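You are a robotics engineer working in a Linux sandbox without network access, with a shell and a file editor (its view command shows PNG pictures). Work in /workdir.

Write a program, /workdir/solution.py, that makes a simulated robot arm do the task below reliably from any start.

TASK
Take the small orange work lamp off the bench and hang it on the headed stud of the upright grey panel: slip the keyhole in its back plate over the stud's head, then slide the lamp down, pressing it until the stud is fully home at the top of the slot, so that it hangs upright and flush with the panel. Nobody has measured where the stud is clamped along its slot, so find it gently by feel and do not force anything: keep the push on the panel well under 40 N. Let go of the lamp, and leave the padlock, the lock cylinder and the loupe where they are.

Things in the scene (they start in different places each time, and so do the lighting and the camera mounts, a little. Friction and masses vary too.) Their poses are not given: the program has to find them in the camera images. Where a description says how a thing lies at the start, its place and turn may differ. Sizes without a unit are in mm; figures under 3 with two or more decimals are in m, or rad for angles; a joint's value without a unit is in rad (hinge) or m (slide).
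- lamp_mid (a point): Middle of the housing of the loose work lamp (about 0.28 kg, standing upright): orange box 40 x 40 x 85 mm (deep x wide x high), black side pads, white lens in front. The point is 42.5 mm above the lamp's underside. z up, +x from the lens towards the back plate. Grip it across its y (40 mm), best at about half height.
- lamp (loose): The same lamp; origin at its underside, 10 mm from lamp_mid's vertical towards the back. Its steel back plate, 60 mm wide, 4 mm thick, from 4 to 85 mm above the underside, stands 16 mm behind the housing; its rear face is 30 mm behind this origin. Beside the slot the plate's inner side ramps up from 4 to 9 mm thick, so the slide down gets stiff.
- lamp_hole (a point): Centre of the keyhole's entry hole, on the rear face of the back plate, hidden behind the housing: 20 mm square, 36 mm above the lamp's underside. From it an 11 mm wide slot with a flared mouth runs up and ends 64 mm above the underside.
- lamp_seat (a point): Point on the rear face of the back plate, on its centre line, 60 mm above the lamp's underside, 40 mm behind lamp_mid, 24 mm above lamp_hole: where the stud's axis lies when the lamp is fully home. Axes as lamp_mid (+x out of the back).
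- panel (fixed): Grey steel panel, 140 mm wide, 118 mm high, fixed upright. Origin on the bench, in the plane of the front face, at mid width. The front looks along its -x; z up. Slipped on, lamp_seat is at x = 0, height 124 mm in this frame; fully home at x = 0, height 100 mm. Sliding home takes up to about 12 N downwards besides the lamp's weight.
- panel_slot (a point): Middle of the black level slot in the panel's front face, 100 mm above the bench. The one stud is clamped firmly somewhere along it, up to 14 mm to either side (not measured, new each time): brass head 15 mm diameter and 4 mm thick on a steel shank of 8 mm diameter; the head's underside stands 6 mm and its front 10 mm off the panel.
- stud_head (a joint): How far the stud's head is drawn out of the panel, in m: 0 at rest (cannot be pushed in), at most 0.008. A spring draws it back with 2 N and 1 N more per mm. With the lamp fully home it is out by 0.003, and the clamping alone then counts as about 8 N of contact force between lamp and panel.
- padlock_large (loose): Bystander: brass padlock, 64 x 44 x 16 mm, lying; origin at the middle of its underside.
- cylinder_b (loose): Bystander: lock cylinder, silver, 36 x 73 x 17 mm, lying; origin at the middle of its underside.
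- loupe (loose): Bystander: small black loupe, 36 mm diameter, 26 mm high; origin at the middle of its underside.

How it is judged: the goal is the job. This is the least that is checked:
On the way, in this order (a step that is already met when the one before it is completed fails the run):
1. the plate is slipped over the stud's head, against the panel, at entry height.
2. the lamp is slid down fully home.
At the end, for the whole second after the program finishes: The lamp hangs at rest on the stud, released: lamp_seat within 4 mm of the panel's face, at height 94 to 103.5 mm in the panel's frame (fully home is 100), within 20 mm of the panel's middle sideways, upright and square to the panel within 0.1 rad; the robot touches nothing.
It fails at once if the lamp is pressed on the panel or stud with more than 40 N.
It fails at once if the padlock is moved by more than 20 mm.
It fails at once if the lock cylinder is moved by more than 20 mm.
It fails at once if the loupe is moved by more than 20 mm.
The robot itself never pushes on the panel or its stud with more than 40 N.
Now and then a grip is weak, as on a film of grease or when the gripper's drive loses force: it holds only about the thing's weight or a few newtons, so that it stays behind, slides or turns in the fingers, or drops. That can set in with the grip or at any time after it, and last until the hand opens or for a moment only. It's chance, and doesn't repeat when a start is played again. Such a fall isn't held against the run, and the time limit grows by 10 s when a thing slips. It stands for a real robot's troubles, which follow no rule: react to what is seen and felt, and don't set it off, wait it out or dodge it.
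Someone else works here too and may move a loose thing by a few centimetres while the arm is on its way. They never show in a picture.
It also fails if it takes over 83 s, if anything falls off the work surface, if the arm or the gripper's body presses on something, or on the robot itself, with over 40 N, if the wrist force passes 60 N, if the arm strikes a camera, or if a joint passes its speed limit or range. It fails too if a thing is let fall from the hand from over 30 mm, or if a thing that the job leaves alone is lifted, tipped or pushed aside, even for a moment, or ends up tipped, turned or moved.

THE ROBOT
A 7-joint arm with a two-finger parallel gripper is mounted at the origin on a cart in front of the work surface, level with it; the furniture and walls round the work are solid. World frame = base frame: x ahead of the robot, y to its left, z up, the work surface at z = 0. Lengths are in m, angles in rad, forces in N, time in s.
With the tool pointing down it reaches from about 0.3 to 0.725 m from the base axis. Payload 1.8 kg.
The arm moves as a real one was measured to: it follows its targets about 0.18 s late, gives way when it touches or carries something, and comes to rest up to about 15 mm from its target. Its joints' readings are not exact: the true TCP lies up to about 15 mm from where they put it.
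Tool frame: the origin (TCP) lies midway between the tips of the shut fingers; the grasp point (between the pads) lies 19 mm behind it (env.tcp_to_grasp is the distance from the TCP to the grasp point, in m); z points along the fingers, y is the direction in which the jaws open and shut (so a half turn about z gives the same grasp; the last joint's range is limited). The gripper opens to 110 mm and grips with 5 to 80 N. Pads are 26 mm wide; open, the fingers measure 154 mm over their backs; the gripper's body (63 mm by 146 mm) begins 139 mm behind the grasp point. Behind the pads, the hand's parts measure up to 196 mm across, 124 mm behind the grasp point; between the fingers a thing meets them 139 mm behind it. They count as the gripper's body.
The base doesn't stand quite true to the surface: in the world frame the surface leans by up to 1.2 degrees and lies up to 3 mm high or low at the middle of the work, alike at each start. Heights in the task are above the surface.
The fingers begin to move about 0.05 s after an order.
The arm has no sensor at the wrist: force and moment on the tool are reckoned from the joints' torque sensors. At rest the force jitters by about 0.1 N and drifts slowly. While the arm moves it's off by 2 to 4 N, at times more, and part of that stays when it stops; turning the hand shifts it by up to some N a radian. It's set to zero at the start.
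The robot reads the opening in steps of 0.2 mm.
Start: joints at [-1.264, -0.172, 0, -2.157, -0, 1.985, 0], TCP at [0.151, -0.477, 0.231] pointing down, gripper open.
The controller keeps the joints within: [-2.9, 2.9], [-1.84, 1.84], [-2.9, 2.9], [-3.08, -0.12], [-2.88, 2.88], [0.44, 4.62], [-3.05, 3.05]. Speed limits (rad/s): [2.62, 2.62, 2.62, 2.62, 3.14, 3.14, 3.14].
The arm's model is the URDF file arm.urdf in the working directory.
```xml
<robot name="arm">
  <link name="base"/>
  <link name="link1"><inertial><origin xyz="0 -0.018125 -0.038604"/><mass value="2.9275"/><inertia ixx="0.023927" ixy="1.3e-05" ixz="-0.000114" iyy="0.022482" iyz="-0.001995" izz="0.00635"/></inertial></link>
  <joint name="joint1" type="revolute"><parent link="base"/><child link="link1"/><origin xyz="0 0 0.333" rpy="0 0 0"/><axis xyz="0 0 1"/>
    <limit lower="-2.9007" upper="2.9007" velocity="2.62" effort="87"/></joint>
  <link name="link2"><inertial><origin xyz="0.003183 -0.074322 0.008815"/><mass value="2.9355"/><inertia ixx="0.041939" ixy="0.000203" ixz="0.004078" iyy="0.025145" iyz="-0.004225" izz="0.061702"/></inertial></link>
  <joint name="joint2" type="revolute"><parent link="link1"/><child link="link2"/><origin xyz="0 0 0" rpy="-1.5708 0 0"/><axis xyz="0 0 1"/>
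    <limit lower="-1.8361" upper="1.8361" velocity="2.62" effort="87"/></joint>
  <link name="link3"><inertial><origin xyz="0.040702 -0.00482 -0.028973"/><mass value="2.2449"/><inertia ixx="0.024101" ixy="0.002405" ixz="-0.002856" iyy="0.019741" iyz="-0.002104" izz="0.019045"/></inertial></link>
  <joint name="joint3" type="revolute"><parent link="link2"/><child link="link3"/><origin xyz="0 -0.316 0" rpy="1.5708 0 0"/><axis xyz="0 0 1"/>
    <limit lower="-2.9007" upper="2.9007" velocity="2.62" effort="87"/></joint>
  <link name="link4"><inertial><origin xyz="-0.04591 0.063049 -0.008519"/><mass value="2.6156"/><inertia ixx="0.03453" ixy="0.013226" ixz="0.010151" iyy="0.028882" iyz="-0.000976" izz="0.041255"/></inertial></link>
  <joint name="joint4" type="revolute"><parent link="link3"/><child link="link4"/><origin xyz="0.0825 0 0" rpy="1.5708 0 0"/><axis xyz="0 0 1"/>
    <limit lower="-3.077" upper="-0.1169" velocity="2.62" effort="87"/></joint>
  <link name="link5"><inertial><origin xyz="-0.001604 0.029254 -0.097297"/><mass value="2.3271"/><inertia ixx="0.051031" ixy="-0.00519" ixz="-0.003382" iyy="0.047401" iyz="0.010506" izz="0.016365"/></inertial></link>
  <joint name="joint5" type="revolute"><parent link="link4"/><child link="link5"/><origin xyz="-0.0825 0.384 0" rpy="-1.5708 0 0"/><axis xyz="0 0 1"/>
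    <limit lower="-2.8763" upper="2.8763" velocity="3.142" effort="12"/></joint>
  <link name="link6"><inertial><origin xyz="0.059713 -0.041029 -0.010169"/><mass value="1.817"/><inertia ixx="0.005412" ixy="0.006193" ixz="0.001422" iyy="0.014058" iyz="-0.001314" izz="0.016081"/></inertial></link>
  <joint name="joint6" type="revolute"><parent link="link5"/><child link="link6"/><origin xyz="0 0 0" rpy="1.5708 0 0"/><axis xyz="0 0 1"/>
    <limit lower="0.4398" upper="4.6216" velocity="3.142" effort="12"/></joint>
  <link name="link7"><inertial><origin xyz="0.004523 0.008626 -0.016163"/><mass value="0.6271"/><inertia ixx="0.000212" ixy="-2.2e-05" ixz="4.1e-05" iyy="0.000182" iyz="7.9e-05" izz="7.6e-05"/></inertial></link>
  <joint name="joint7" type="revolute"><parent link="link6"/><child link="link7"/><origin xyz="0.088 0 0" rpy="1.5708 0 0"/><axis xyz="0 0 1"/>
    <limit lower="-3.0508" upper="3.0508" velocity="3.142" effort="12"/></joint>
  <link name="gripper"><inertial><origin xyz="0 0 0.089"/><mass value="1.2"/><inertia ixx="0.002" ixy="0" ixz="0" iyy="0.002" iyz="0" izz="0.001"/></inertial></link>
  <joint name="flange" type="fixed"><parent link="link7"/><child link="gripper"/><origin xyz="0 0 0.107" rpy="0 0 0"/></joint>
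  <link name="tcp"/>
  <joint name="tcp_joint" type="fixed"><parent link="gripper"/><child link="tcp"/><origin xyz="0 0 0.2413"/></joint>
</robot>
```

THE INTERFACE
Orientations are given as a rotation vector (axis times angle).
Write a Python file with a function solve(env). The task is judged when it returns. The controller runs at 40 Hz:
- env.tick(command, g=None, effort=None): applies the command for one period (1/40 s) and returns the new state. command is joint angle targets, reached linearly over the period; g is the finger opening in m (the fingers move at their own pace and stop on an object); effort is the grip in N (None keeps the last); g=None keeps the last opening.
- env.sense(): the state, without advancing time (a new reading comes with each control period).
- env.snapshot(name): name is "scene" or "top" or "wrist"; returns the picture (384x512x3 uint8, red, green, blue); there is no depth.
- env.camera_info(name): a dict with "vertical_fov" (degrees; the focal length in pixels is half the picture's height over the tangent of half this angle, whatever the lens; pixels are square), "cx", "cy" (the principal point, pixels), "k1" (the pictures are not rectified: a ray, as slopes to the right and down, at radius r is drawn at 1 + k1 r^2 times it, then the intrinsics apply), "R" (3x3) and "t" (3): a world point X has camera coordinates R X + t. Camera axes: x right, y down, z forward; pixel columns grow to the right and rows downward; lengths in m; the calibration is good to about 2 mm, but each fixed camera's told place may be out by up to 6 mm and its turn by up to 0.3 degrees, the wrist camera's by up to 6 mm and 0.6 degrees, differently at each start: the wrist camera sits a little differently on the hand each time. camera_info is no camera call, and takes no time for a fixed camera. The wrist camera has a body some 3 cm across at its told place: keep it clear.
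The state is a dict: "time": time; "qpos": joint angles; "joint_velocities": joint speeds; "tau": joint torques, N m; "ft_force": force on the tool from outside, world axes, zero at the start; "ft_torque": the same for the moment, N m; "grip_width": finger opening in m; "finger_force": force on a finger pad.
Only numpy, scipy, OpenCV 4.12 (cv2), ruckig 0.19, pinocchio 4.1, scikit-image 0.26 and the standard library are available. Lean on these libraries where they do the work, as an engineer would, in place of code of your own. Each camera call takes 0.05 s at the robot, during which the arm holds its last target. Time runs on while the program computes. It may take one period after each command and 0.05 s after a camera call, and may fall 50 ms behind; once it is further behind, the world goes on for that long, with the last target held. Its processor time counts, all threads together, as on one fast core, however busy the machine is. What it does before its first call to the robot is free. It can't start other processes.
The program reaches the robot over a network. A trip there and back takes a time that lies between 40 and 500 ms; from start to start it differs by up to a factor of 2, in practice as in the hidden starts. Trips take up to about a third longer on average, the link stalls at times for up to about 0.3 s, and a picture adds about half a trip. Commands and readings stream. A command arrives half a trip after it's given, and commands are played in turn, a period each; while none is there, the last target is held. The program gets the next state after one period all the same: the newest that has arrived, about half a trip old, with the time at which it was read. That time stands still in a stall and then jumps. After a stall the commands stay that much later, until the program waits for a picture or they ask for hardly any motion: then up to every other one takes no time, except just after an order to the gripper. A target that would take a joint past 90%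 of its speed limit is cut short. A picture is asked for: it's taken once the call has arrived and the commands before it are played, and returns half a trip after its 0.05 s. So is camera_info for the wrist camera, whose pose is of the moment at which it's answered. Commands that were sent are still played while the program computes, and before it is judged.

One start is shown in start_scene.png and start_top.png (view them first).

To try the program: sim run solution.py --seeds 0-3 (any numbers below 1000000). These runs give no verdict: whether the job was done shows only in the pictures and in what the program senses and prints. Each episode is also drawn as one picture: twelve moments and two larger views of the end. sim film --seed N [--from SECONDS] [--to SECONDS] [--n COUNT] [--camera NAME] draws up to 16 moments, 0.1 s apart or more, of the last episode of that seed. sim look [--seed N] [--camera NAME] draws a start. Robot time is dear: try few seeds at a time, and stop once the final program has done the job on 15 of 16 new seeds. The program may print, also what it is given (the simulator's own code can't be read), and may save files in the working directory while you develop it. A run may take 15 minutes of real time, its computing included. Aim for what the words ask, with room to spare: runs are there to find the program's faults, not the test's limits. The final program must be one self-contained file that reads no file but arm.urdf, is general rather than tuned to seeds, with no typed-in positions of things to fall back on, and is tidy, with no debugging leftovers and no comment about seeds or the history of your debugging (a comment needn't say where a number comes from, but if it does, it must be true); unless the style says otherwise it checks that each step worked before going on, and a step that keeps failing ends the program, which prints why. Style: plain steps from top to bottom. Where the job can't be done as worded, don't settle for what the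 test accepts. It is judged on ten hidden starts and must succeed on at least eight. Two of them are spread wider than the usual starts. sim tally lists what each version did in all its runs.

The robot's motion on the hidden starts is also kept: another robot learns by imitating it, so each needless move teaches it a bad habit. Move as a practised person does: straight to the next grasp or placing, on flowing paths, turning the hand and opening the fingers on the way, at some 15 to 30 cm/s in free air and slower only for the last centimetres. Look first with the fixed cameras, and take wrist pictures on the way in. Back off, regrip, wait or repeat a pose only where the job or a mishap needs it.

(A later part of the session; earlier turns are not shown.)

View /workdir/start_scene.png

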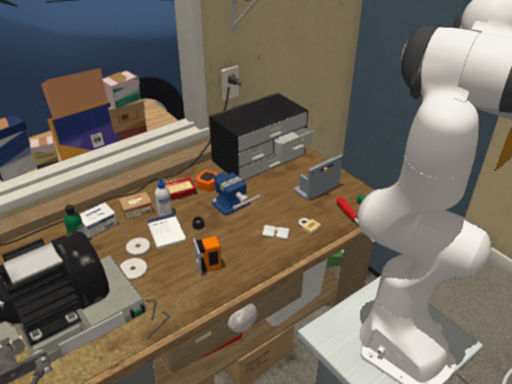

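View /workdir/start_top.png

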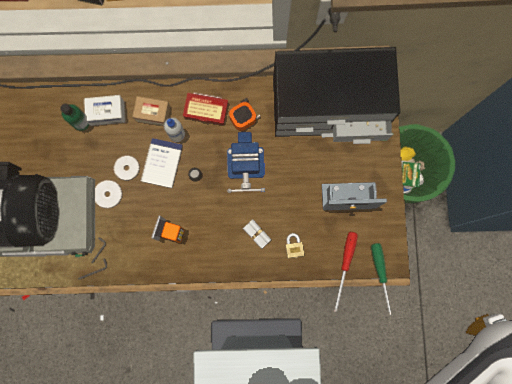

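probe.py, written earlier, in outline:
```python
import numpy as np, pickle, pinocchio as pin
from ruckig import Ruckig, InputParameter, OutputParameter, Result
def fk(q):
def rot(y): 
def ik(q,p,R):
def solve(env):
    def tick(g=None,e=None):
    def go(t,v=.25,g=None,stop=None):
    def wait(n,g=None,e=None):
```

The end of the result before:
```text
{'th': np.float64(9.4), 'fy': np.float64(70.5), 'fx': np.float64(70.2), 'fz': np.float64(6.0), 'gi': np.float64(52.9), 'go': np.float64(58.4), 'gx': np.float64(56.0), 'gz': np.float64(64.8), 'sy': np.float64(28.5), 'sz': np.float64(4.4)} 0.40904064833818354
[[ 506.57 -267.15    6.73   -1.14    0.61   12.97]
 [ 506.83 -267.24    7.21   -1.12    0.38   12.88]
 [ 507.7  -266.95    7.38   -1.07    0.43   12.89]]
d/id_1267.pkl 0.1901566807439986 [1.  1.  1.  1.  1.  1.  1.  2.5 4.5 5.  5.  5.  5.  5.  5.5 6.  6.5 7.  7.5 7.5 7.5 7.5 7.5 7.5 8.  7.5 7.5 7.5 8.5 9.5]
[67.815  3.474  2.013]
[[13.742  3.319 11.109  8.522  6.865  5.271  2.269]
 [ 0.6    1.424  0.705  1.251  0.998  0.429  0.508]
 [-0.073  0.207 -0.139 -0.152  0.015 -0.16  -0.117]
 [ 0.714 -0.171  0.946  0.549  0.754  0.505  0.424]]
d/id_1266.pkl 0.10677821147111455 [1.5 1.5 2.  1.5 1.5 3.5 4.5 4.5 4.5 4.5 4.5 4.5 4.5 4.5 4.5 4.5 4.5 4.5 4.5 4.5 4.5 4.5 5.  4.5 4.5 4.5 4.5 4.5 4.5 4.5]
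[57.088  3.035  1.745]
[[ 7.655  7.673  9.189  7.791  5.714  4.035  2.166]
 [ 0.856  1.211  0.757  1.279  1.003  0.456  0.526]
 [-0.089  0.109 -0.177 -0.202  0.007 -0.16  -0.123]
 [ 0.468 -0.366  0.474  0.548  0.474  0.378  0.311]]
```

```bash
cd /workdir; cat > m4.py <<'E'
import pickle,glob,cv2,numpy as np
D=[pickle.load(open(f,'rb')) for f in sorted(glob.glob('d/g_*'))]
L=[(230,237),(948,258),(152,735),(1056,714),(173,1318),(1012,1284),(290,1645),(1030,1660)]
G=[(580,130),(1490,145),(690,620),(1505,650),(690,1130),(1400,1225),(660,1640),(1420,1580)]
for i,d in enumerate(D):
    f=lambda p:(int((p[1]-475*(i//2))/2.5+110),int((p[0]-850*(i%2))/2.5+80))
    im=d['top'][0];w=d['wrist'][0]
    print(im[f(L[i])],im[f(G[i])],im[250,215],'wrist finger',w[270,140],w[270,370],w[330,105],'wood',w[200,30],'floor',w[150,300])
T=[cv2.resize(d['wrist'][0][195:265,140:370],None,fx=4,fy=4,interpolation=cv2.INTER_CUBIC) for d in D]
A=np.vstack([np.hstack(T[i:i+2]) for i in range(0,8,2)])
cv2.imwrite('t.png',A[...,::-1])
E
python3 m4.py
```

View /workdir/t.png

```text
[243 143  11] [151 152 143] [116  83  42] wrist finger [99 70 19] [86 61 21] [132  91  18] wood [148 111  67] floor [141 133 116]
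[252 144  18] [162 163 151] [135  99  62] wrist finger [107  78  20] [103  74  22] [113  80  20] wood [140 111  70] floor [119 112  99]
[250 138  28] [155 147 147] [118  86  55] wrist finger [111  81  25] [112  80  27] [116  82  23] wood [164 126  75] floor [150 138 121]
[236 124   0] [135 130 121] [123  88  50] wrist finger [104  71  18] [139  94  26] [103  70  21] wood [157 115  65] floor [136 124 105]
[223 155  33] [183 181 173] [147 108  61] wrist finger [90 64 23] [91 65 28] [155 107  18] wood [184 136  81] floor [120 121 123]
[214 143  33] [163 152 147] [144 100  57] wrist finger [90 63 22] [92 64 19] [165 111   7] wood [204 150  84] floor [139 143 136]
[194 140  37] [149 145 146] [125  96  53] wrist finger [86 62 17] [85 62 21] [134  94  13] wood [166 128  75] floor [117 117 114]
[210 136  34] [147 143 140] [119  84  48] wrist finger [85 61 20] [87 61 20] [87 61 20] wood [171 129  76] floor [128 126 116]
```

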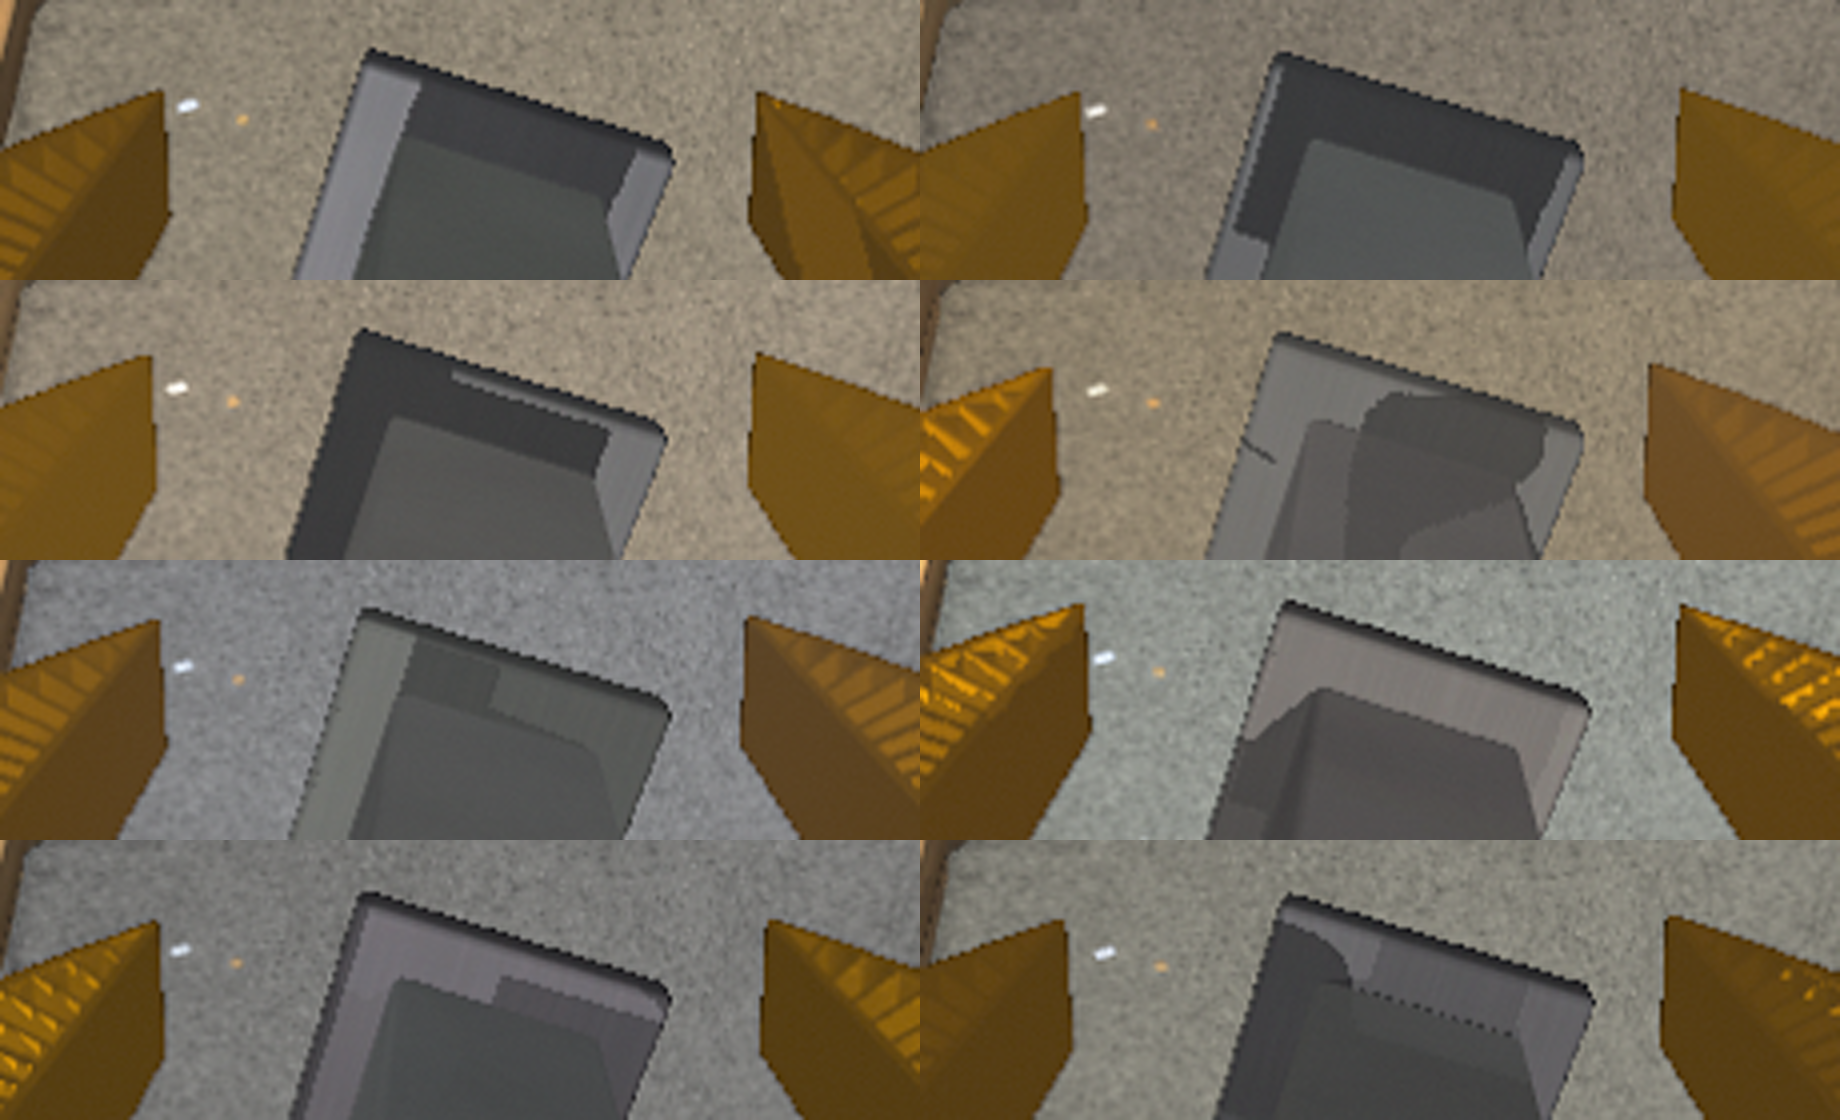

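```bash
cd /workdir; cat > part_vision.py <<'E'
"""Hang the work lamp on the stud of the panel.

The fixed cameras give rough poses of lamp and panel.  The wrist camera then measures both in the
same picture, so the errors of the joint readings and of the camera's mount drop out of the fit
between keyhole and stud.  The last centimetre and the slide down are done by feel.
"""
import itertools

import cv2
import numpy as np
import pinocchio as pin
from ruckig import InputParameter, OutputParameter, Result, Ruckig

cv2.setNumThreads(1)
MM = 1e-3
X, Y, Z = np.eye(3)


class Failed(Exception):
    """A step kept failing; the message says why."""


# ------------------------------------------------------------------ poses (4 x 4 matrices)

def pose(position=(0, 0, 0), rotation=np.eye(3)):
    T = np.eye(4)
    T[:3, :3], T[:3, 3] = rotation, position
    return T


def turn(axis, angle):
    return pin.exp3(axis * float(angle))


def inv(T):
    return pose(-T[:3, :3].T @ T[:3, 3], T[:3, :3].T)


def apply(T, points):
    return points @ T[:3, :3].T + T[:3, 3]


def shifted(T, offset):
    return pose(T[:3, 3] + offset, T[:3, :3])


def heading(T):
    return np.arctan2(T[1, 0], T[0, 0])


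def angle_between(A, B):
    return np.linalg.norm(pin.log3(A[:3, :3].T @ B[:3, :3]))


def ramp(value, low, high):
    return np.clip((value - low) / (high - low), 0, 1)


# ------------------------------------------------------------------ shapes of lamp and panel

ORANGE, BLACK, GREY, BACKGROUND = 0, 1, 2, -1


class Body:
    """A rigid thing made of boxes, each given as (colour, x range, y range, z range) in mm."""

    def __init__(self, boxes, spacing):
        self.colours = np.array([box[0] for box in boxes])
        self.low, self.high = np.array([box[1:] for box in boxes]).transpose(2, 0, 1) * MM
        self.centre = (self.low.min(0) + self.high.max(0)) / 2
        self.radius = np.linalg.norm(self.high.max(0) - self.centre)
        points, tangents = [], []
        for low, high in zip(self.low, self.high):
            for axis in range(3):
                length = high[axis] - low[axis]
                count = max(2, round(length / spacing))
                ranges = [(a, b) for a, b in zip(low, high)]
                ranges[axis] = low[axis] + length * (np.arange(count) + 1) / (count + 1)
                if length > 2 * MM:
                    points += itertools.product(*ranges)
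                    tangents += [np.eye(3)[axis]] * (4 * count)
        self.edge_points, self.edge_tangents = np.array(points), np.array(tangents)

    def cast(self, T, eye, rays):
        """Colour and distance (in ray lengths) of what each ray meets when the body is at T."""
        eye = apply(inv(T), eye)
        inverse = (1 / (T[:3, :3].T @ rays.T + 1e-12)).astype(np.float32)[None]
        a = (self.low - eye).astype(np.float32)[:, :, None] * inverse
        b = (self.high - eye).astype(np.float32)[:, :, None] * inverse
        enter, leave = np.minimum(a, b).max(1), np.maximum(a, b).min(1)
        enter[enter > leave] = np.inf
        distance = enter.min(0)
        return np.where(np.isfinite(distance), self.colours[enter.argmin(0)], BACKGROUND), distance


# The lamp's frame is at lamp_seat, with +x out of the back and z up.
LAMP = Body([(ORANGE, (-60, -20), (-19.5, 19.5), (-60, 24)),      # housing
             (GREY, (-4, 0), (-30, 30), (-56, 25)),               # back plate
             (BLACK, (-20, -4), (-20, 20), (13, 25)),             # upper spacer
             (BLACK, (-20, -4), (-20, 20), (-60, -38)),           # lower spacer
             (BLACK, (-53, -27), (-20.2, 20.2), (-42, 7)),        # side pads
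             (BLACK, (-62, -60), (-16, 16), (-50, 15))], 4 * MM)  # lens frame
LAMP_MID = np.array([-40, 0, -17.5]) * MM
SEAT_HEIGHT = 60 * MM       # lamp_seat above the lamp's underside

PANEL = Body([(GREY, (0, 9.6), (-69.8, 69.8), (0, 118)),          # upright plate
              (GREY, (9.6, 70), (-70, 70), (0, 6)),               # foot
              (GREY, (9.6, 56), (53, 58.5), (6, 65)),             # ribs
              (GREY, (9.6, 56), (-58.5, -53), (6, 65)),
              (BLACK, (-0.2, 0), (-28.5, 28.5), (96, 104))], 5 * MM)  # slot
STUD_HEIGHT = 100 * MM


# ------------------------------------------------------------------ seeing

class View:
    """One picture and the camera that took it."""

    def __init__(self, image, info, camera=None):
        self.image = image.astype(np.float32)
        self.focal = image.shape[0] / 2 / np.tan(np.radians(info["vertical_fov"]) / 2)
        self.centre, self.k1 = np.array([info["cx"], info["cy"]]), info["k1"]
        self.camera = inv(pose(info["t"], info["R"])) if camera is None else camera
        self.eye = self.camera[:3, 3]
        red, green, blue = cv2.split(self.image)
        bright = np.maximum(np.maximum(red, green), blue) + 1
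        self.saturation = 1 - (np.minimum(np.minimum(red, green), blue) + 1) / bright
        orange = (ramp(self.saturation, 0.64, 0.76) * ramp(red - blue, 90, 140)
                  * ramp(green / bright, 0.25, 0.35))
        black = ramp(bright, 90, 60) * ramp(self.saturation, 0.5, 0.35)
        grey = ramp(self.saturation, 0.38, 0.24) * ramp(bright, 35, 60)
        self.colours = cv2.merge([orange, black, grey])

    def project(self, points):
        p = (points - self.eye) @ self.camera[:3, :3]
        p = p[..., :2] / p[..., 2:]
        return self.centre + self.focal * p * (1 + self.k1 * (p * p).sum(-1, keepdims=True))

    def rays(self, pixels):
        p = drawn = (pixels - self.centre) / self.focal
        for _ in range(3):
            p = drawn / (1 + self.k1 * (p * p).sum(-1, keepdims=True))
        return np.concatenate([p, np.ones_like(p[..., :1])], -1) @ self.camera[:3, :3].T

    def at_height(self, pixel, height):
        ray = self.rays(pixel)
        return self.eye + ray * (height - self.eye[2]) / ray[2]

    def sample(self, pixels, layer=None):
        """The picture (or a layer made from it) at a 2-D array of pixel positions."""
        return cv2.remap(self.image if layer is None else layer, pixels.astype(np.float32), None,
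                         cv2.INTER_LINEAR, borderMode=cv2.BORDER_REPLICATE)


def match(view, body, guesses, reach):
    """Slide each guessed pose up to `reach` sideways over the picture and compare colours.

    The guesses lie about one place.  Returns the best (score from -1 to 1, pose)."""
    middle = np.mean([apply(T, body.centre) for T in guesses], 0)
    scale = view.focal / np.linalg.norm(middle - view.eye)
    half = 24
    step = 1.15 * body.radius * scale / half
    slack = int(reach * scale / step) + 1
    ticks = np.arange(-half - slack, half + slack + 1) * step
    pixel = view.project(middle)
    grid = np.stack(np.meshgrid(ticks, ticks), -1) + pixel
    seen = view.sample(grid, view.colours)
    rays = view.rays(grid[slack:-slack, slack:-slack].reshape(-1, 2))
    best = (-1.0, guesses[0])
    for T in guesses:
        drawn = body.cast(T, view.eye, rays)[0].reshape(2 * half + 1, -1)
        inside = drawn != BACKGROUND
        rim = 0.5 * (cv2.dilate(inside.astype(np.uint8), np.ones((7, 7))) - inside)
        template = np.dstack([2 * ((drawn == c) - rim * (c != BLACK)) for c in (ORANGE, BLACK, GREY)])
        _, top, _, where = cv2.minMaxLoc(cv2.matchTemplate(seen, template.astype(np.float32), cv2.TM_CCORR))
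        score = (top - inside.sum() + rim.sum()) / (inside.sum() + rim.sum() + 1)
        if score > best[0]:
            found = view.at_height(pixel + (np.array(where) - slack) * step, middle[2])
            best = (score, shifted(T, found - middle))
    return best


def fit_edges(view, body, guess, spread, searches=(7, 4, 2.5, 2)):
    """Refine a pose until the body's edges lie on those of the picture.

    `spread` is how far the guess may be out along and about the body's own axes.  Returns the pose
    and the share of the visible edge points that found an edge."""
    T = guess
    for search in searches:
        points = apply(T, body.edge_points)
        pixels = view.project(points)
        usable = ((body.cast(T, view.eye, points - view.eye)[1] > 0.998)
                  & (pixels > 4).all(1) & (pixels < np.array(view.image.shape[1::-1]) - 5).all(1))
        if usable.sum() < 20:
            return guess, 0.0
        local, pixels = body.edge_points[usable], pixels[usable]
        along = view.project(apply(T, local + body.edge_tangents[usable] * MM)) - pixels
        normals = along[:, ::-1] * [1, -1] / (np.linalg.norm(along, axis=1, keepdims=True) + 1e-9)

        # Look across each edge for a step in colour.  Where two materials meet the saturation
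        # steps too, which tells the edge from a shadow's.
        sides = [body.cast(T, view.eye, view.rays(pixels + side * normals))[0] for side in (-1, 1)]
        outline = (sides[0] != sides[1]) & (np.minimum(*sides) <= ORANGE)
        offsets = np.arange(-search - 1, search + 1.1, 0.5)
        line = pixels[:, None] + normals[:, None] * offsets[:, None]
        colour, saturation = view.sample(line), view.sample(line, view.saturation)
        strength = np.linalg.norm(colour[:, 3:] - colour[:, :-3], axis=2)
        material = 0.15 + ramp(np.abs(saturation[:, 3:] - saturation[:, :-3]), 0.03, 0.2)
        offsets = offsets[:-3] + 0.75
        left, peak, right = strength[:, :-2], strength[:, 1:-1], strength[:, 2:]
        merit = (np.sqrt(peak) * (peak >= np.maximum(left, right)) * (peak > 14)
                 * np.where(outline[:, None], material[:, 1:-1], 1) * np.exp(-(offsets[1:-1] / search) ** 2))
        pick = (np.arange(len(local)), merit.argmax(1))
        found = merit[pick] > 0.8
        curve = np.minimum(left[pick] - 2 * peak[pick] + right[pick], -1e-3)
        wanted = offsets[1:-1][pick[1]] + 0.25 * (left[pick] - right[pick]) / curve

        # Robust least squares for a small motion of the body, held back by the guess.
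        tiny = 1e-5
        motions = [tiny * e for e in np.eye(3)] + [tiny * np.cross(e, local) for e in np.eye(3)]
        J = np.stack([((view.project(apply(T, local + m)) - pixels) * normals).sum(1) / tiny for m in motions], 1)
        prior = 1 / np.asarray(spread) ** 2
        back = inv(T) @ guess
        back = np.r_[back[:3, 3], pin.log3(back[:3, :3])]
        motion, weight = np.zeros(6), found * 1.0
        for width in search * np.array([0.8, 0.5, 0.35, 0.3]):
            weight = found / (1 + ((wanted - J @ motion) / width) ** 2) ** 2
            motion = np.linalg.solve((J.T * weight) @ J + np.diag(prior), (J.T * weight) @ wanted + prior * back)
        T = T @ pose(motion[:3], pin.exp3(motion[3:]))
    return T, np.mean(found & (np.abs(wanted - J @ motion) < 1))


def turned(T, body, degrees):
    """The pose T turned about the vertical through the body's centre by each of the angles."""
    pivot = pose(apply(T, body.centre))
    return [pivot @ pose(rotation=turn(Z, np.radians(a))) @ inv(pivot) @ T for a in degrees]


def find_on_bench(top, scene, body, colour, origin_height):
    """Rough pose of an upright body anywhere within the arm's reach, from the fixed cameras."""
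    size = top.focal * body.radius / top.eye[2]
    layer = top.colours[..., colour]
    blobs = cv2.GaussianBlur(layer, (0, 0), 0.3 * size) - cv2.GaussianBlur(layer, (0, 0), 0.9 * size)
    rows, columns = np.nonzero((blobs == cv2.dilate(blobs, np.ones((15, 15)))) & (blobs > 0.05))
    places = [top.at_height(np.array([columns[i], rows[i]]), origin_height + body.centre[2])
              for i in np.argsort(-blobs[rows, columns])]
    places = [p for p in places if p[0] > 0.25 and np.hypot(p[0], p[1]) < 0.78]
    best = (-1.0, None)
    for place in places[:5]:
        score, T = match(top, body, turned(pose(place - body.centre), body, range(0, 360, 15)), 0.035)
        score = (score + match(scene, body, [T], 0.015)[0]) / 2
        if score > best[0]:
            best = (score, T)
    if best[0] < 0.2:
        return None
    return match(top, body, turned(best[1], body, range(-12, 13, 3)), 0.01)[1]


def find_stud(view, panel):
    """Where along the slot the stud sits: the place with edges a head's and a shank's width apart."""
    step = 0.25 * MM
    across = np.arange(-28 * MM, 28.1 * MM, step)
    merit = 1.0
    for depths, radius in (((-9, -8, -7), 7.5 * MM), ((-5, -4, -3), 4 * MM)):
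        points = np.array([[(x * MM, y, STUD_HEIGHT) for y in across] for x in depths])
        colour = view.sample(view.project(apply(panel, points)))
        edge = np.linalg.norm(np.roll(colour, 2, 1) - np.roll(colour, -2, 1), axis=2).mean(0)
        edge = cv2.GaussianBlur(edge[None], (0, 0), 2)[0]
        shift = round(radius / step)
        merit = merit * np.roll(edge, shift) * np.roll(edge, -shift)
    merit[np.abs(across) > 17 * MM] = 0
    return across[merit.argmax()], merit.max() ** 0.25
E
cat > vt.py <<'E'
import pickle,glob,time
from part_vision import *
np.set_printoptions(precision=1,suppress=True,linewidth=170)
def draw(view,items,sc=2,box=None):
    im=cv2.resize(view.image.astype(np.uint8)[...,::-1],None,fx=sc,fy=sc,interpolation=cv2.INTER_CUBIC)
    for body,T in items:
        if T is None: continue
        p=apply(T,body.edge_points);ok=body.cast(T,view.eye,p-view.eye)[1]>.998
        for u in (view.project(p[ok])+.5)*sc-.5: cv2.circle(im,tuple(np.round(u).astype(int).tolist()),1 if sc>2 else 0,(0,255,0),-1)
    return im if box is None else im[box[1]*sc:box[3]*sc,box[0]*sc:box[2]*sc]
def show(T): return np.r_[T[:3,3]*1e3,np.degrees(pin.rpy.matrixToRpy(T[:3,:3]))]
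if __name__=='__main__':
    out=[]
    for f in sorted(glob.glob('d/g_*')):
        d=pickle.load(open(f,'rb'));t=time.process_time();top,scene=View(*d['top']),View(*d['scene'])
        L=find_on_bench(top,scene,LAMP,ORANGE,SEAT_HEIGHT);P=find_on_bench(top,scene,PANEL,GREY,0)
        print(show(L),show(P),time.process_time()-t,[round(match(v,b,[T],.015)[0],2) for v in(top,scene) for b,T in((LAMP,L),(PANEL,P))])
        out.append(draw(top,[(LAMP,L),(PANEL,P)],2,(80,130,420,280)))
    cv2.imwrite('t.png',np.vstack([np.hstack(out[i:i+2]) for i in range(0,8,2)]))
    log,pics,fx=pickle.load(open('d/probe.pkl','rb'));top,scene=View(*fx['top']),View(*fx['scene'])
    L=find_on_bench(top,scene,LAMP,ORANGE,SEAT_HEIGHT);P=find_on_bench(top,scene,PANEL,GREY,0);out=[]
    for i,(n,im,c,s0,s1,s2) in enumerate(pics):
        t=time.process_time();v=View(im,c);it=[]
        if 1<=i<=4:
            s,l=match(v,LAMP,turned(L,LAMP,(-10,0,10)),.06);l,q=fit_edges(v,LAMP,l,[.01,.01,.01,.02,.02,.2]);it.append((LAMP,l));print(n,'lamp',round(s,2),round(q,2),show(l));H=inv(v.camera)@l
        if i>4:
            l,q=fit_edges(v,LAMP,v.camera@H,[.01,.003,.01,.02,.15,.02]);it.append((LAMP,l));H=inv(v.camera)@l;print(n,'held',round(q,2),show(H),match(v,LAMP,[l],.003)[0])
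        if i==0 or i>5:
            s,p=match(v,PANEL,turned(P,PANEL,(-4,0,4)),.04);p,q=fit_edges(v,PANEL,p,[.01,.01,.01,.02,.02,.1]);it.append((PANEL,p));print(n,'panel',round(s,2),round(q,2),show(p),np.array(find_stud(v,p))*[1e3,1])
        print('   ',time.process_time()-t)
        out.append(draw(v,it,3,(150,0 if i==0 or i>5 else 100,420,290 if i==0 or i>5 else 384))[:850])
    cv2.imwrite('s.png',np.vstack([np.hstack([out[i] for i in r]) for r in((1,4),(6,8))]))
E
OMP_NUM_THREADS=1 OPENBLAS_NUM_THREADS=1 python3 vt.py
```

View /workdir/t.png

View /workdir/s.png

```text
[ 462.1  181.7   60.     0.     0.  -144. ] [ 553.3 -147.4   -0.     0.     0.   -12. ] 0.291459064 [np.float64(0.79), np.float64(0.87), np.float64(0.63), np.float64(0.88)]
[ 443.4  340.8   60.     0.     0.  -174. ] [ 568.6 -203.3   -0.     0.     0.   -12. ] 0.29028234299999994 [np.float64(0.62), np.float64(0.89), np.float64(0.61), np.float64(0.79)]
[ 428.6  259.4   60.     0.     0.  -150. ] [ 544.3 -276.4   -0.     0.    -0.     3. ] 0.2848782099999999 [np.float64(0.67), np.float64(0.86), np.float64(0.61), np.float64(0.84)]
[ 447.2  187.4   60.     0.     0.  -126. ] [ 503.  -251.5   -0.     0.    -0.    12. ] 0.2820850770000001 [np.float64(0.82), np.float64(0.83), np.float64(0.58), np.float64(0.82)]
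[399.8 287.9  60.    0.   -0.   72. ] [ 523.8 -276.4   -0.     0.     0.   -12. ] 0.28134168699999984 [np.float64(0.65), np.float64(0.82), np.float64(0.47), np.float64(0.81)]
[377.  301.4  60.    0.   -0.  126. ] [ 413.8 -120.8   -0.     0.     0.    -6. ] 0.2805857760000001 [np.float64(0.61), np.float64(0.81), np.float64(0.64), np.float64(0.85)]
[469.9 163.7  60.    0.   -0.  132. ] [ 477.  -252.9   -0.     0.     0.    -3. ] 0.2833116080000002 [np.float64(0.67), np.float64(0.87), np.float64(0.67), np.float64(0.82)]
[498.8 261.3  60.    0.   -0.   72. ] [ 529.3 -162.4   -0.     0.     0.    -9. ] 0.276241792 [np.float64(0.66), np.float64(0.7), np.float64(0.37), np.float64(0.88)]
panel_far panel 0.79 0.95 [ 505.8 -267.9    5.8   -1.     0.7   12.8] [-5.5 59.5]
    0.010223508000000159
lamp_far lamp 0.76 0.99 [ 469.1  177.1   60.4    0.5   -0.1 -125.9]
    0.009793077999999955
lamp_near lamp 0.78 0.99 [ 467.9  177.3   61.3    0.6   -0.1 -125.4]
    0.009658727999999783
lamp_at lamp 0.89 0.98 [ 466.5  177.7   62.1    0.6   -0.1 -125.6]
    0.010514107999999744
gripped lamp 0.82 0.99 [ 454.9  181.8   61.6   -0.1   -0.1 -124.7]
    0.00967151700000013
lifted held 0.88 [  -1.4  -10.5  199.8 -179.6    8.4  -89.9] 0.7814005837511661
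    0.005986013999999873
p120 held 0.9 [  -1.5  -10.4  200.5 -179.4    8.4  -89.9] 0.8502123476854011
p120 panel 0.74 0.96 [ 506.8 -266.6    6.2   -0.9    0.6   12.9] [-5.5 65.9]
    0.01404846099999979
p70 held 0.98 [  -1.7  -10.4  199.4 -179.7    8.3  -89.9] 0.9203006573577426
p70 panel 0.92 0.85 [ 506.7 -267.1    7.8   -1.1    0.6   12.8] [-5.5 73. ]
    0.015440351999999713
touch held 0.88 [  -1.5  -10.   198.9 -179.8    9.1  -89.7] 0.8307376718162593
touch panel 0.9 0.91 [ 507.7 -266.9    7.6   -1.     0.4   12.9] [-5.  31.5]
    0.014721440999999835
```

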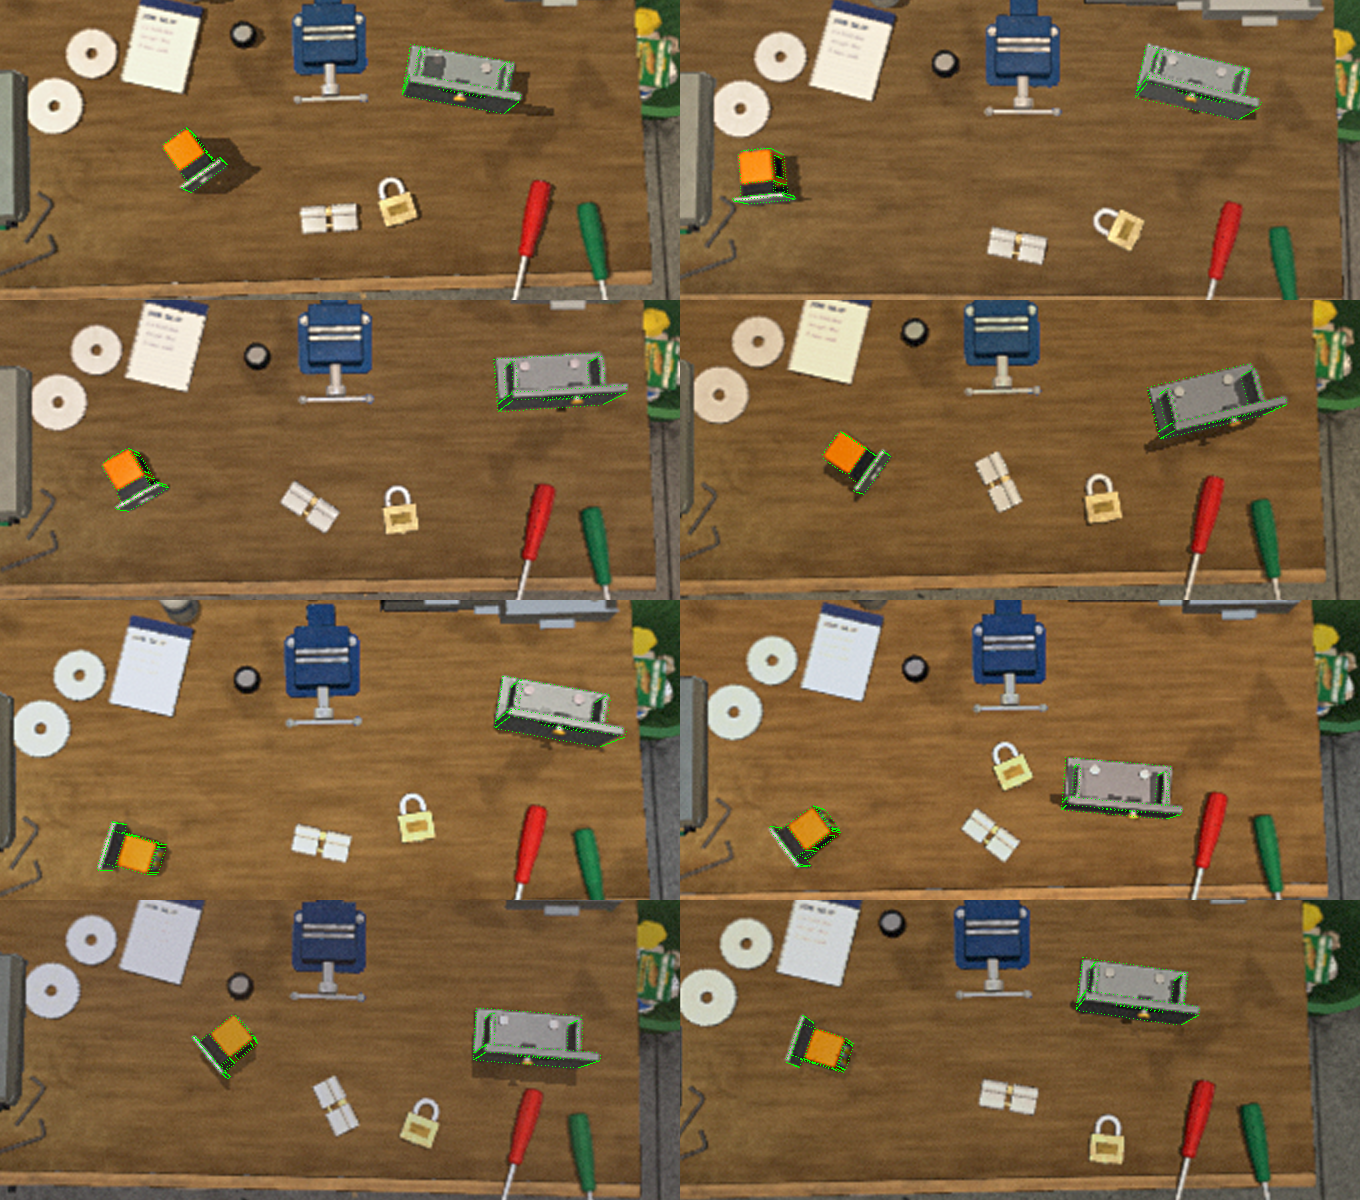

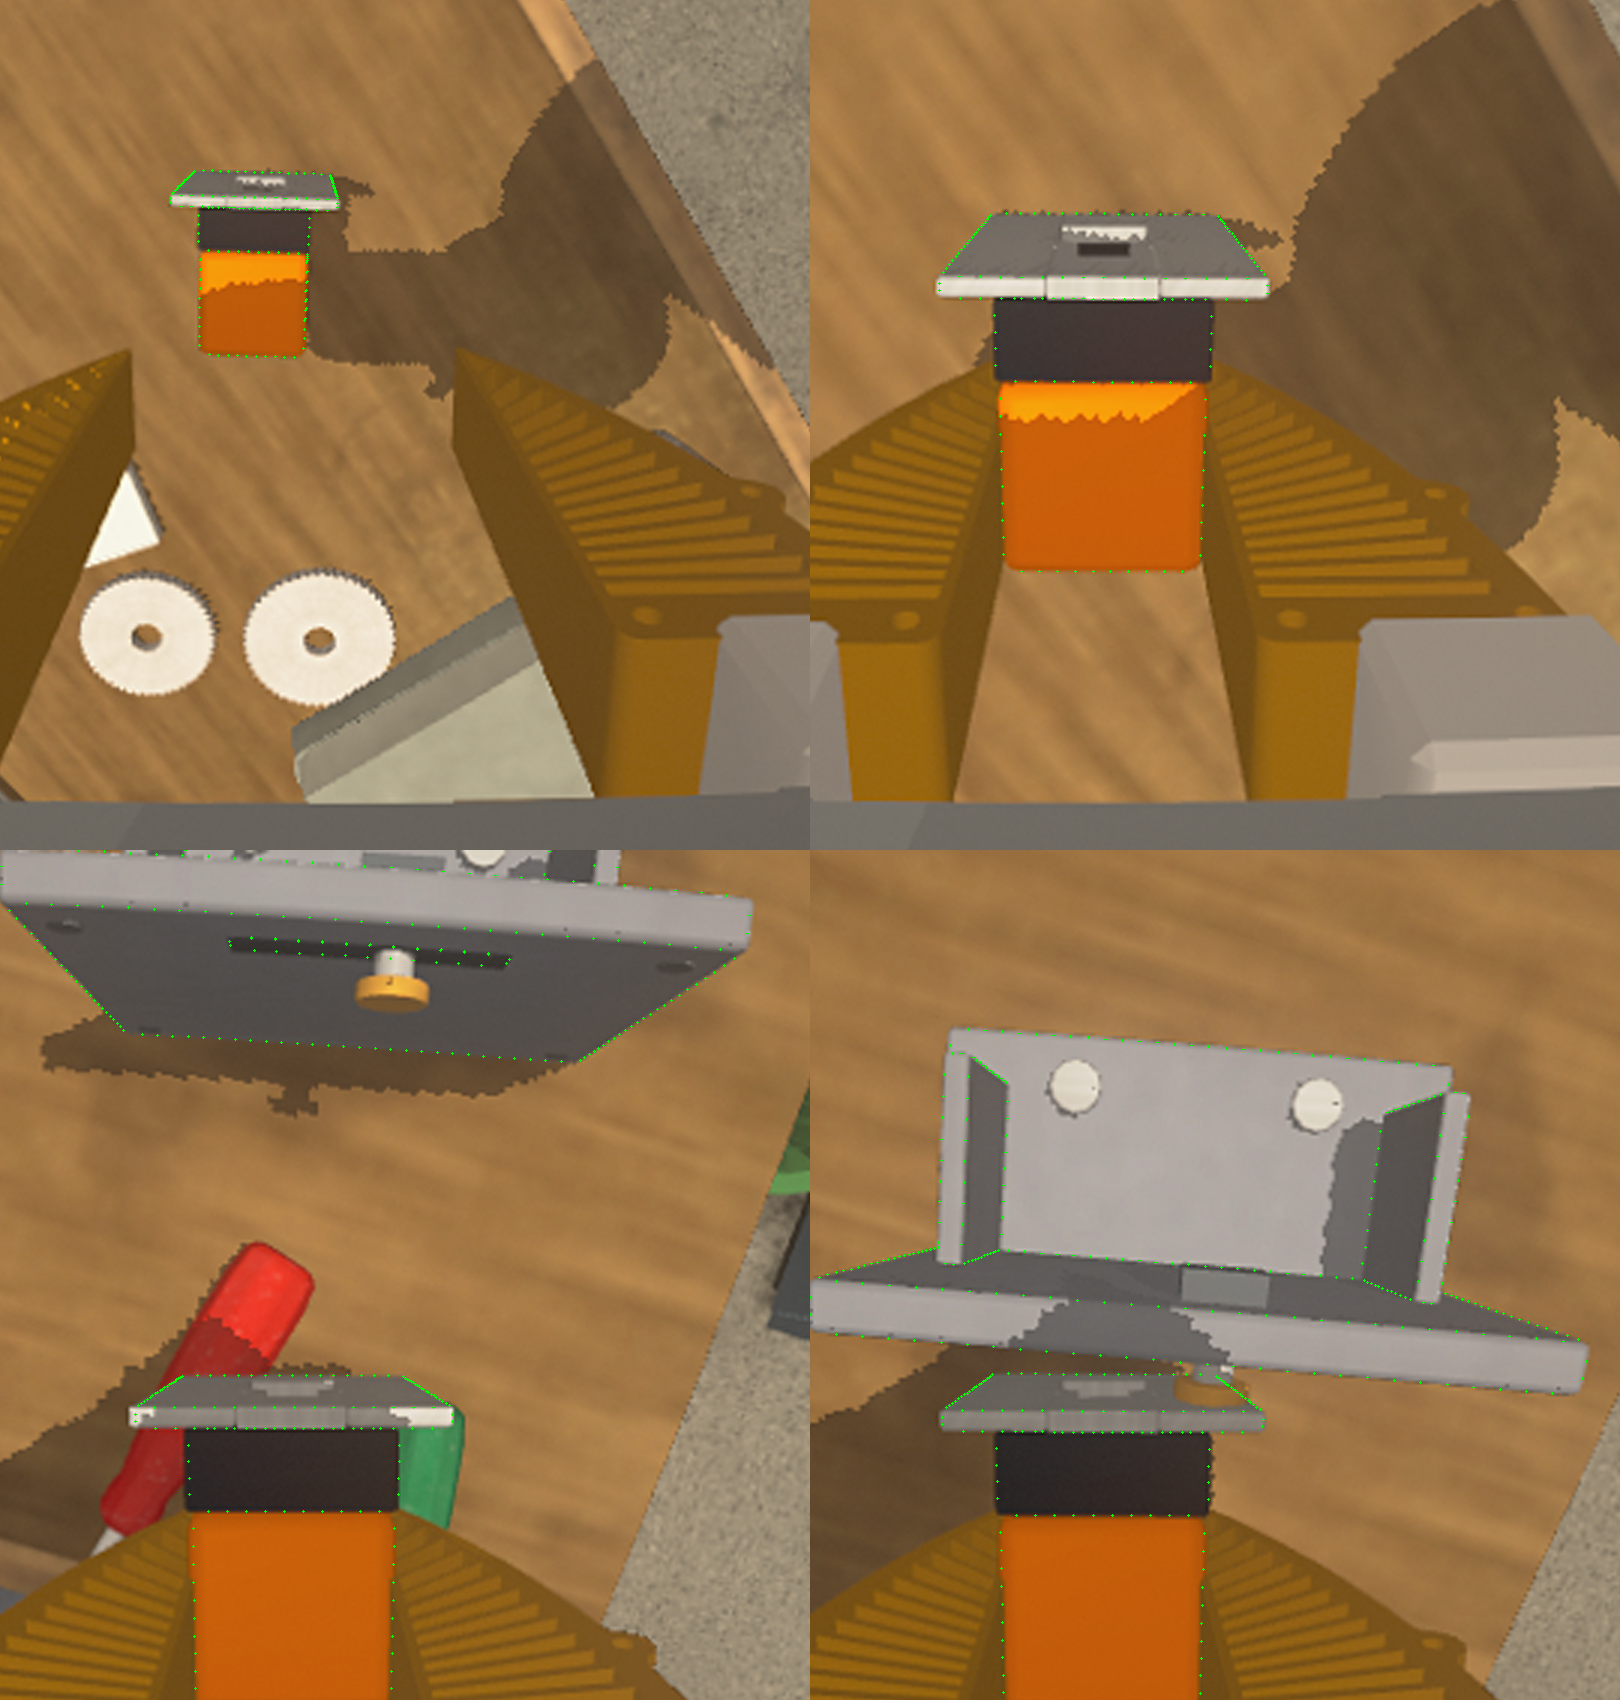

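```bash
cd /workdir; cat > m5.py <<'E'
from probe import *
import glob
from part_vision import *
np.set_printoptions(precision=2,suppress=True,linewidth=170)
def ik3(q,p,R,sw):
    q=q.copy()
    for _ in range(12):
        T=fk(q);e=np.r_[p-T[:3,3],pin.log3(R@T[:3,:3].T)]
        J=pin.computeFrameJacobian(m,dd,q,fid,pin.LOCAL_WORLD_ALIGNED)
        J=np.vstack([J,[0,0,1,0,0,0,0]]);q+=np.linalg.solve(J,np.r_[e,sw-q[2]])
    return q
for r in (.27,.33,.4,.45,.5,.6):
  for z in (.03,.12):
    q=np.array([0,.2,0,-2.3,0,2.5,0]);o=[]
    for sw in (0,.2,.4,.6,.8,1.):
        q=ik3(q,np.array([r,0,z]),rot(0),sw);o.append(q[6])
        if sw==0:q0=q
    print(r,z,q0,np.array(o),q)
for f in sorted(glob.glob('d/g_*')):
    d=pickle.load(open(f,'rb'));T=fk(d['s']['qpos']);v=View(*d['wrist']);v=View(*d['wrist'],inv(T)@v.camera);w=d['s']['grip_width'];rays=[]
    for sg in(-1,1):
        u,vv=np.round(v.project(np.array([.01,sg*w/2,0]))).astype(int)
        win=cv2.medianBlur(v.saturation[vv-14:vv+15,u-14:u+15],3)>.55;rr,cc=np.nonzero(win);k=np.argmin(rr+sg*cc*.7)
        rays.append(v.rays(np.array([u-14+cc[k],vv-14+rr[k]])));
    rays=[r/r[2] for r in rays];s=w/(rays[1][1]-rays[0][1]);print((v.eye+s*(rays[0]+rays[1])/2)*1e3)
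E
python3 m5.py
```

```text
0.27 0.03 [-0.   -0.6   0.   -3.11 -0.    2.51 -0.  ] [-0.   -0.12 -0.25 -0.37 -0.49 -0.62] [-0.72 -0.87  1.   -3.05  0.94  2.22 -0.62]
0.27 0.12 [-0.   -0.87  0.   -2.99 -0.    2.12 -0.  ] [-0.   -0.14 -0.28 -0.44 -0.61 -0.84] [-1.05 -1.48  1.   -2.89  1.    1.52 -0.84]
0.33 0.03 [-0.   -0.36  0.   -2.93 -0.    2.57  0.  ] [ 0.   -0.09 -0.18 -0.28 -0.39 -0.52] [-0.84 -0.56  1.   -2.89  0.74  2.41 -0.52]
0.33 0.12 [-0.   -0.6   0.   -2.84 -0.    2.24 -0.  ] [-0.   -0.11 -0.23 -0.36 -0.5  -0.69] [-1.02 -1.05  1.   -2.77  0.87  1.86 -0.69]
0.4 0.03 [-0.   -0.15  0.   -2.72 -0.    2.57  0.  ] [ 0.   -0.04 -0.08 -0.13 -0.19 -0.27] [-0.94 -0.25  1.   -2.71  0.37  2.54 -0.27]
0.4 0.12 [-0.   -0.35  0.   -2.64 -0.    2.29 -0.  ] [-0.   -0.07 -0.15 -0.23 -0.34 -0.48] [-1.01 -0.63  1.   -2.6   0.63  2.13 -0.48]
0.45 0.03 [-0.   -0.01  0.   -2.56 -0.    2.55  0.  ] [ 0.   -0.   -0.01 -0.01 -0.02 -0.03] [-1.   -0.02  1.   -2.56  0.04  2.55 -0.03]
0.45 0.12 [-0.   -0.2   0.   -2.49 -0.    2.29  0.  ] [ 0.   -0.04 -0.08 -0.13 -0.2  -0.29] [-1.02 -0.36  1.   -2.47  0.39  2.23 -0.29]
0.5 0.03 [-0.    0.11  0.   -2.39 -0.    2.5   0.  ] [0.   0.03 0.06 0.09 0.14 0.21] [-1.01  0.21  1.   -2.38 -0.29  2.48  0.21]
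0.5 0.12 [-0.   -0.05  0.   -2.33 -0.    2.27  0.  ] [ 0.   -0.01 -0.02 -0.04 -0.05 -0.08] [-1.01 -0.1   1.   -2.32  0.11  2.27 -0.08]
0.6 0.03 [-0.    0.36  0.   -2.03 -0.    2.38  0.  ] [0.   0.07 0.14 0.22 0.32 0.43] [-0.92  0.62  1.   -1.99 -0.67  2.23  0.43]
0.6 0.12 [-0.    0.22  0.   -1.96 -0.    2.19  0.  ] [0.   0.04 0.08 0.12 0.18 0.26] [-0.92  0.39  1.   -1.95 -0.39  2.13  0.26]
[ 9.34  1.11 -3.29]
[ 9.78  0.73 -4.73]
[13.02 -0.38 -5.45]
[10.84 -4.42 -4.48]
[14.97 -0.   -0.34]
[17.52  1.12 -1.31]
[12.39  2.12 -7.12]
[12.67 -1.87 -5.54]
```

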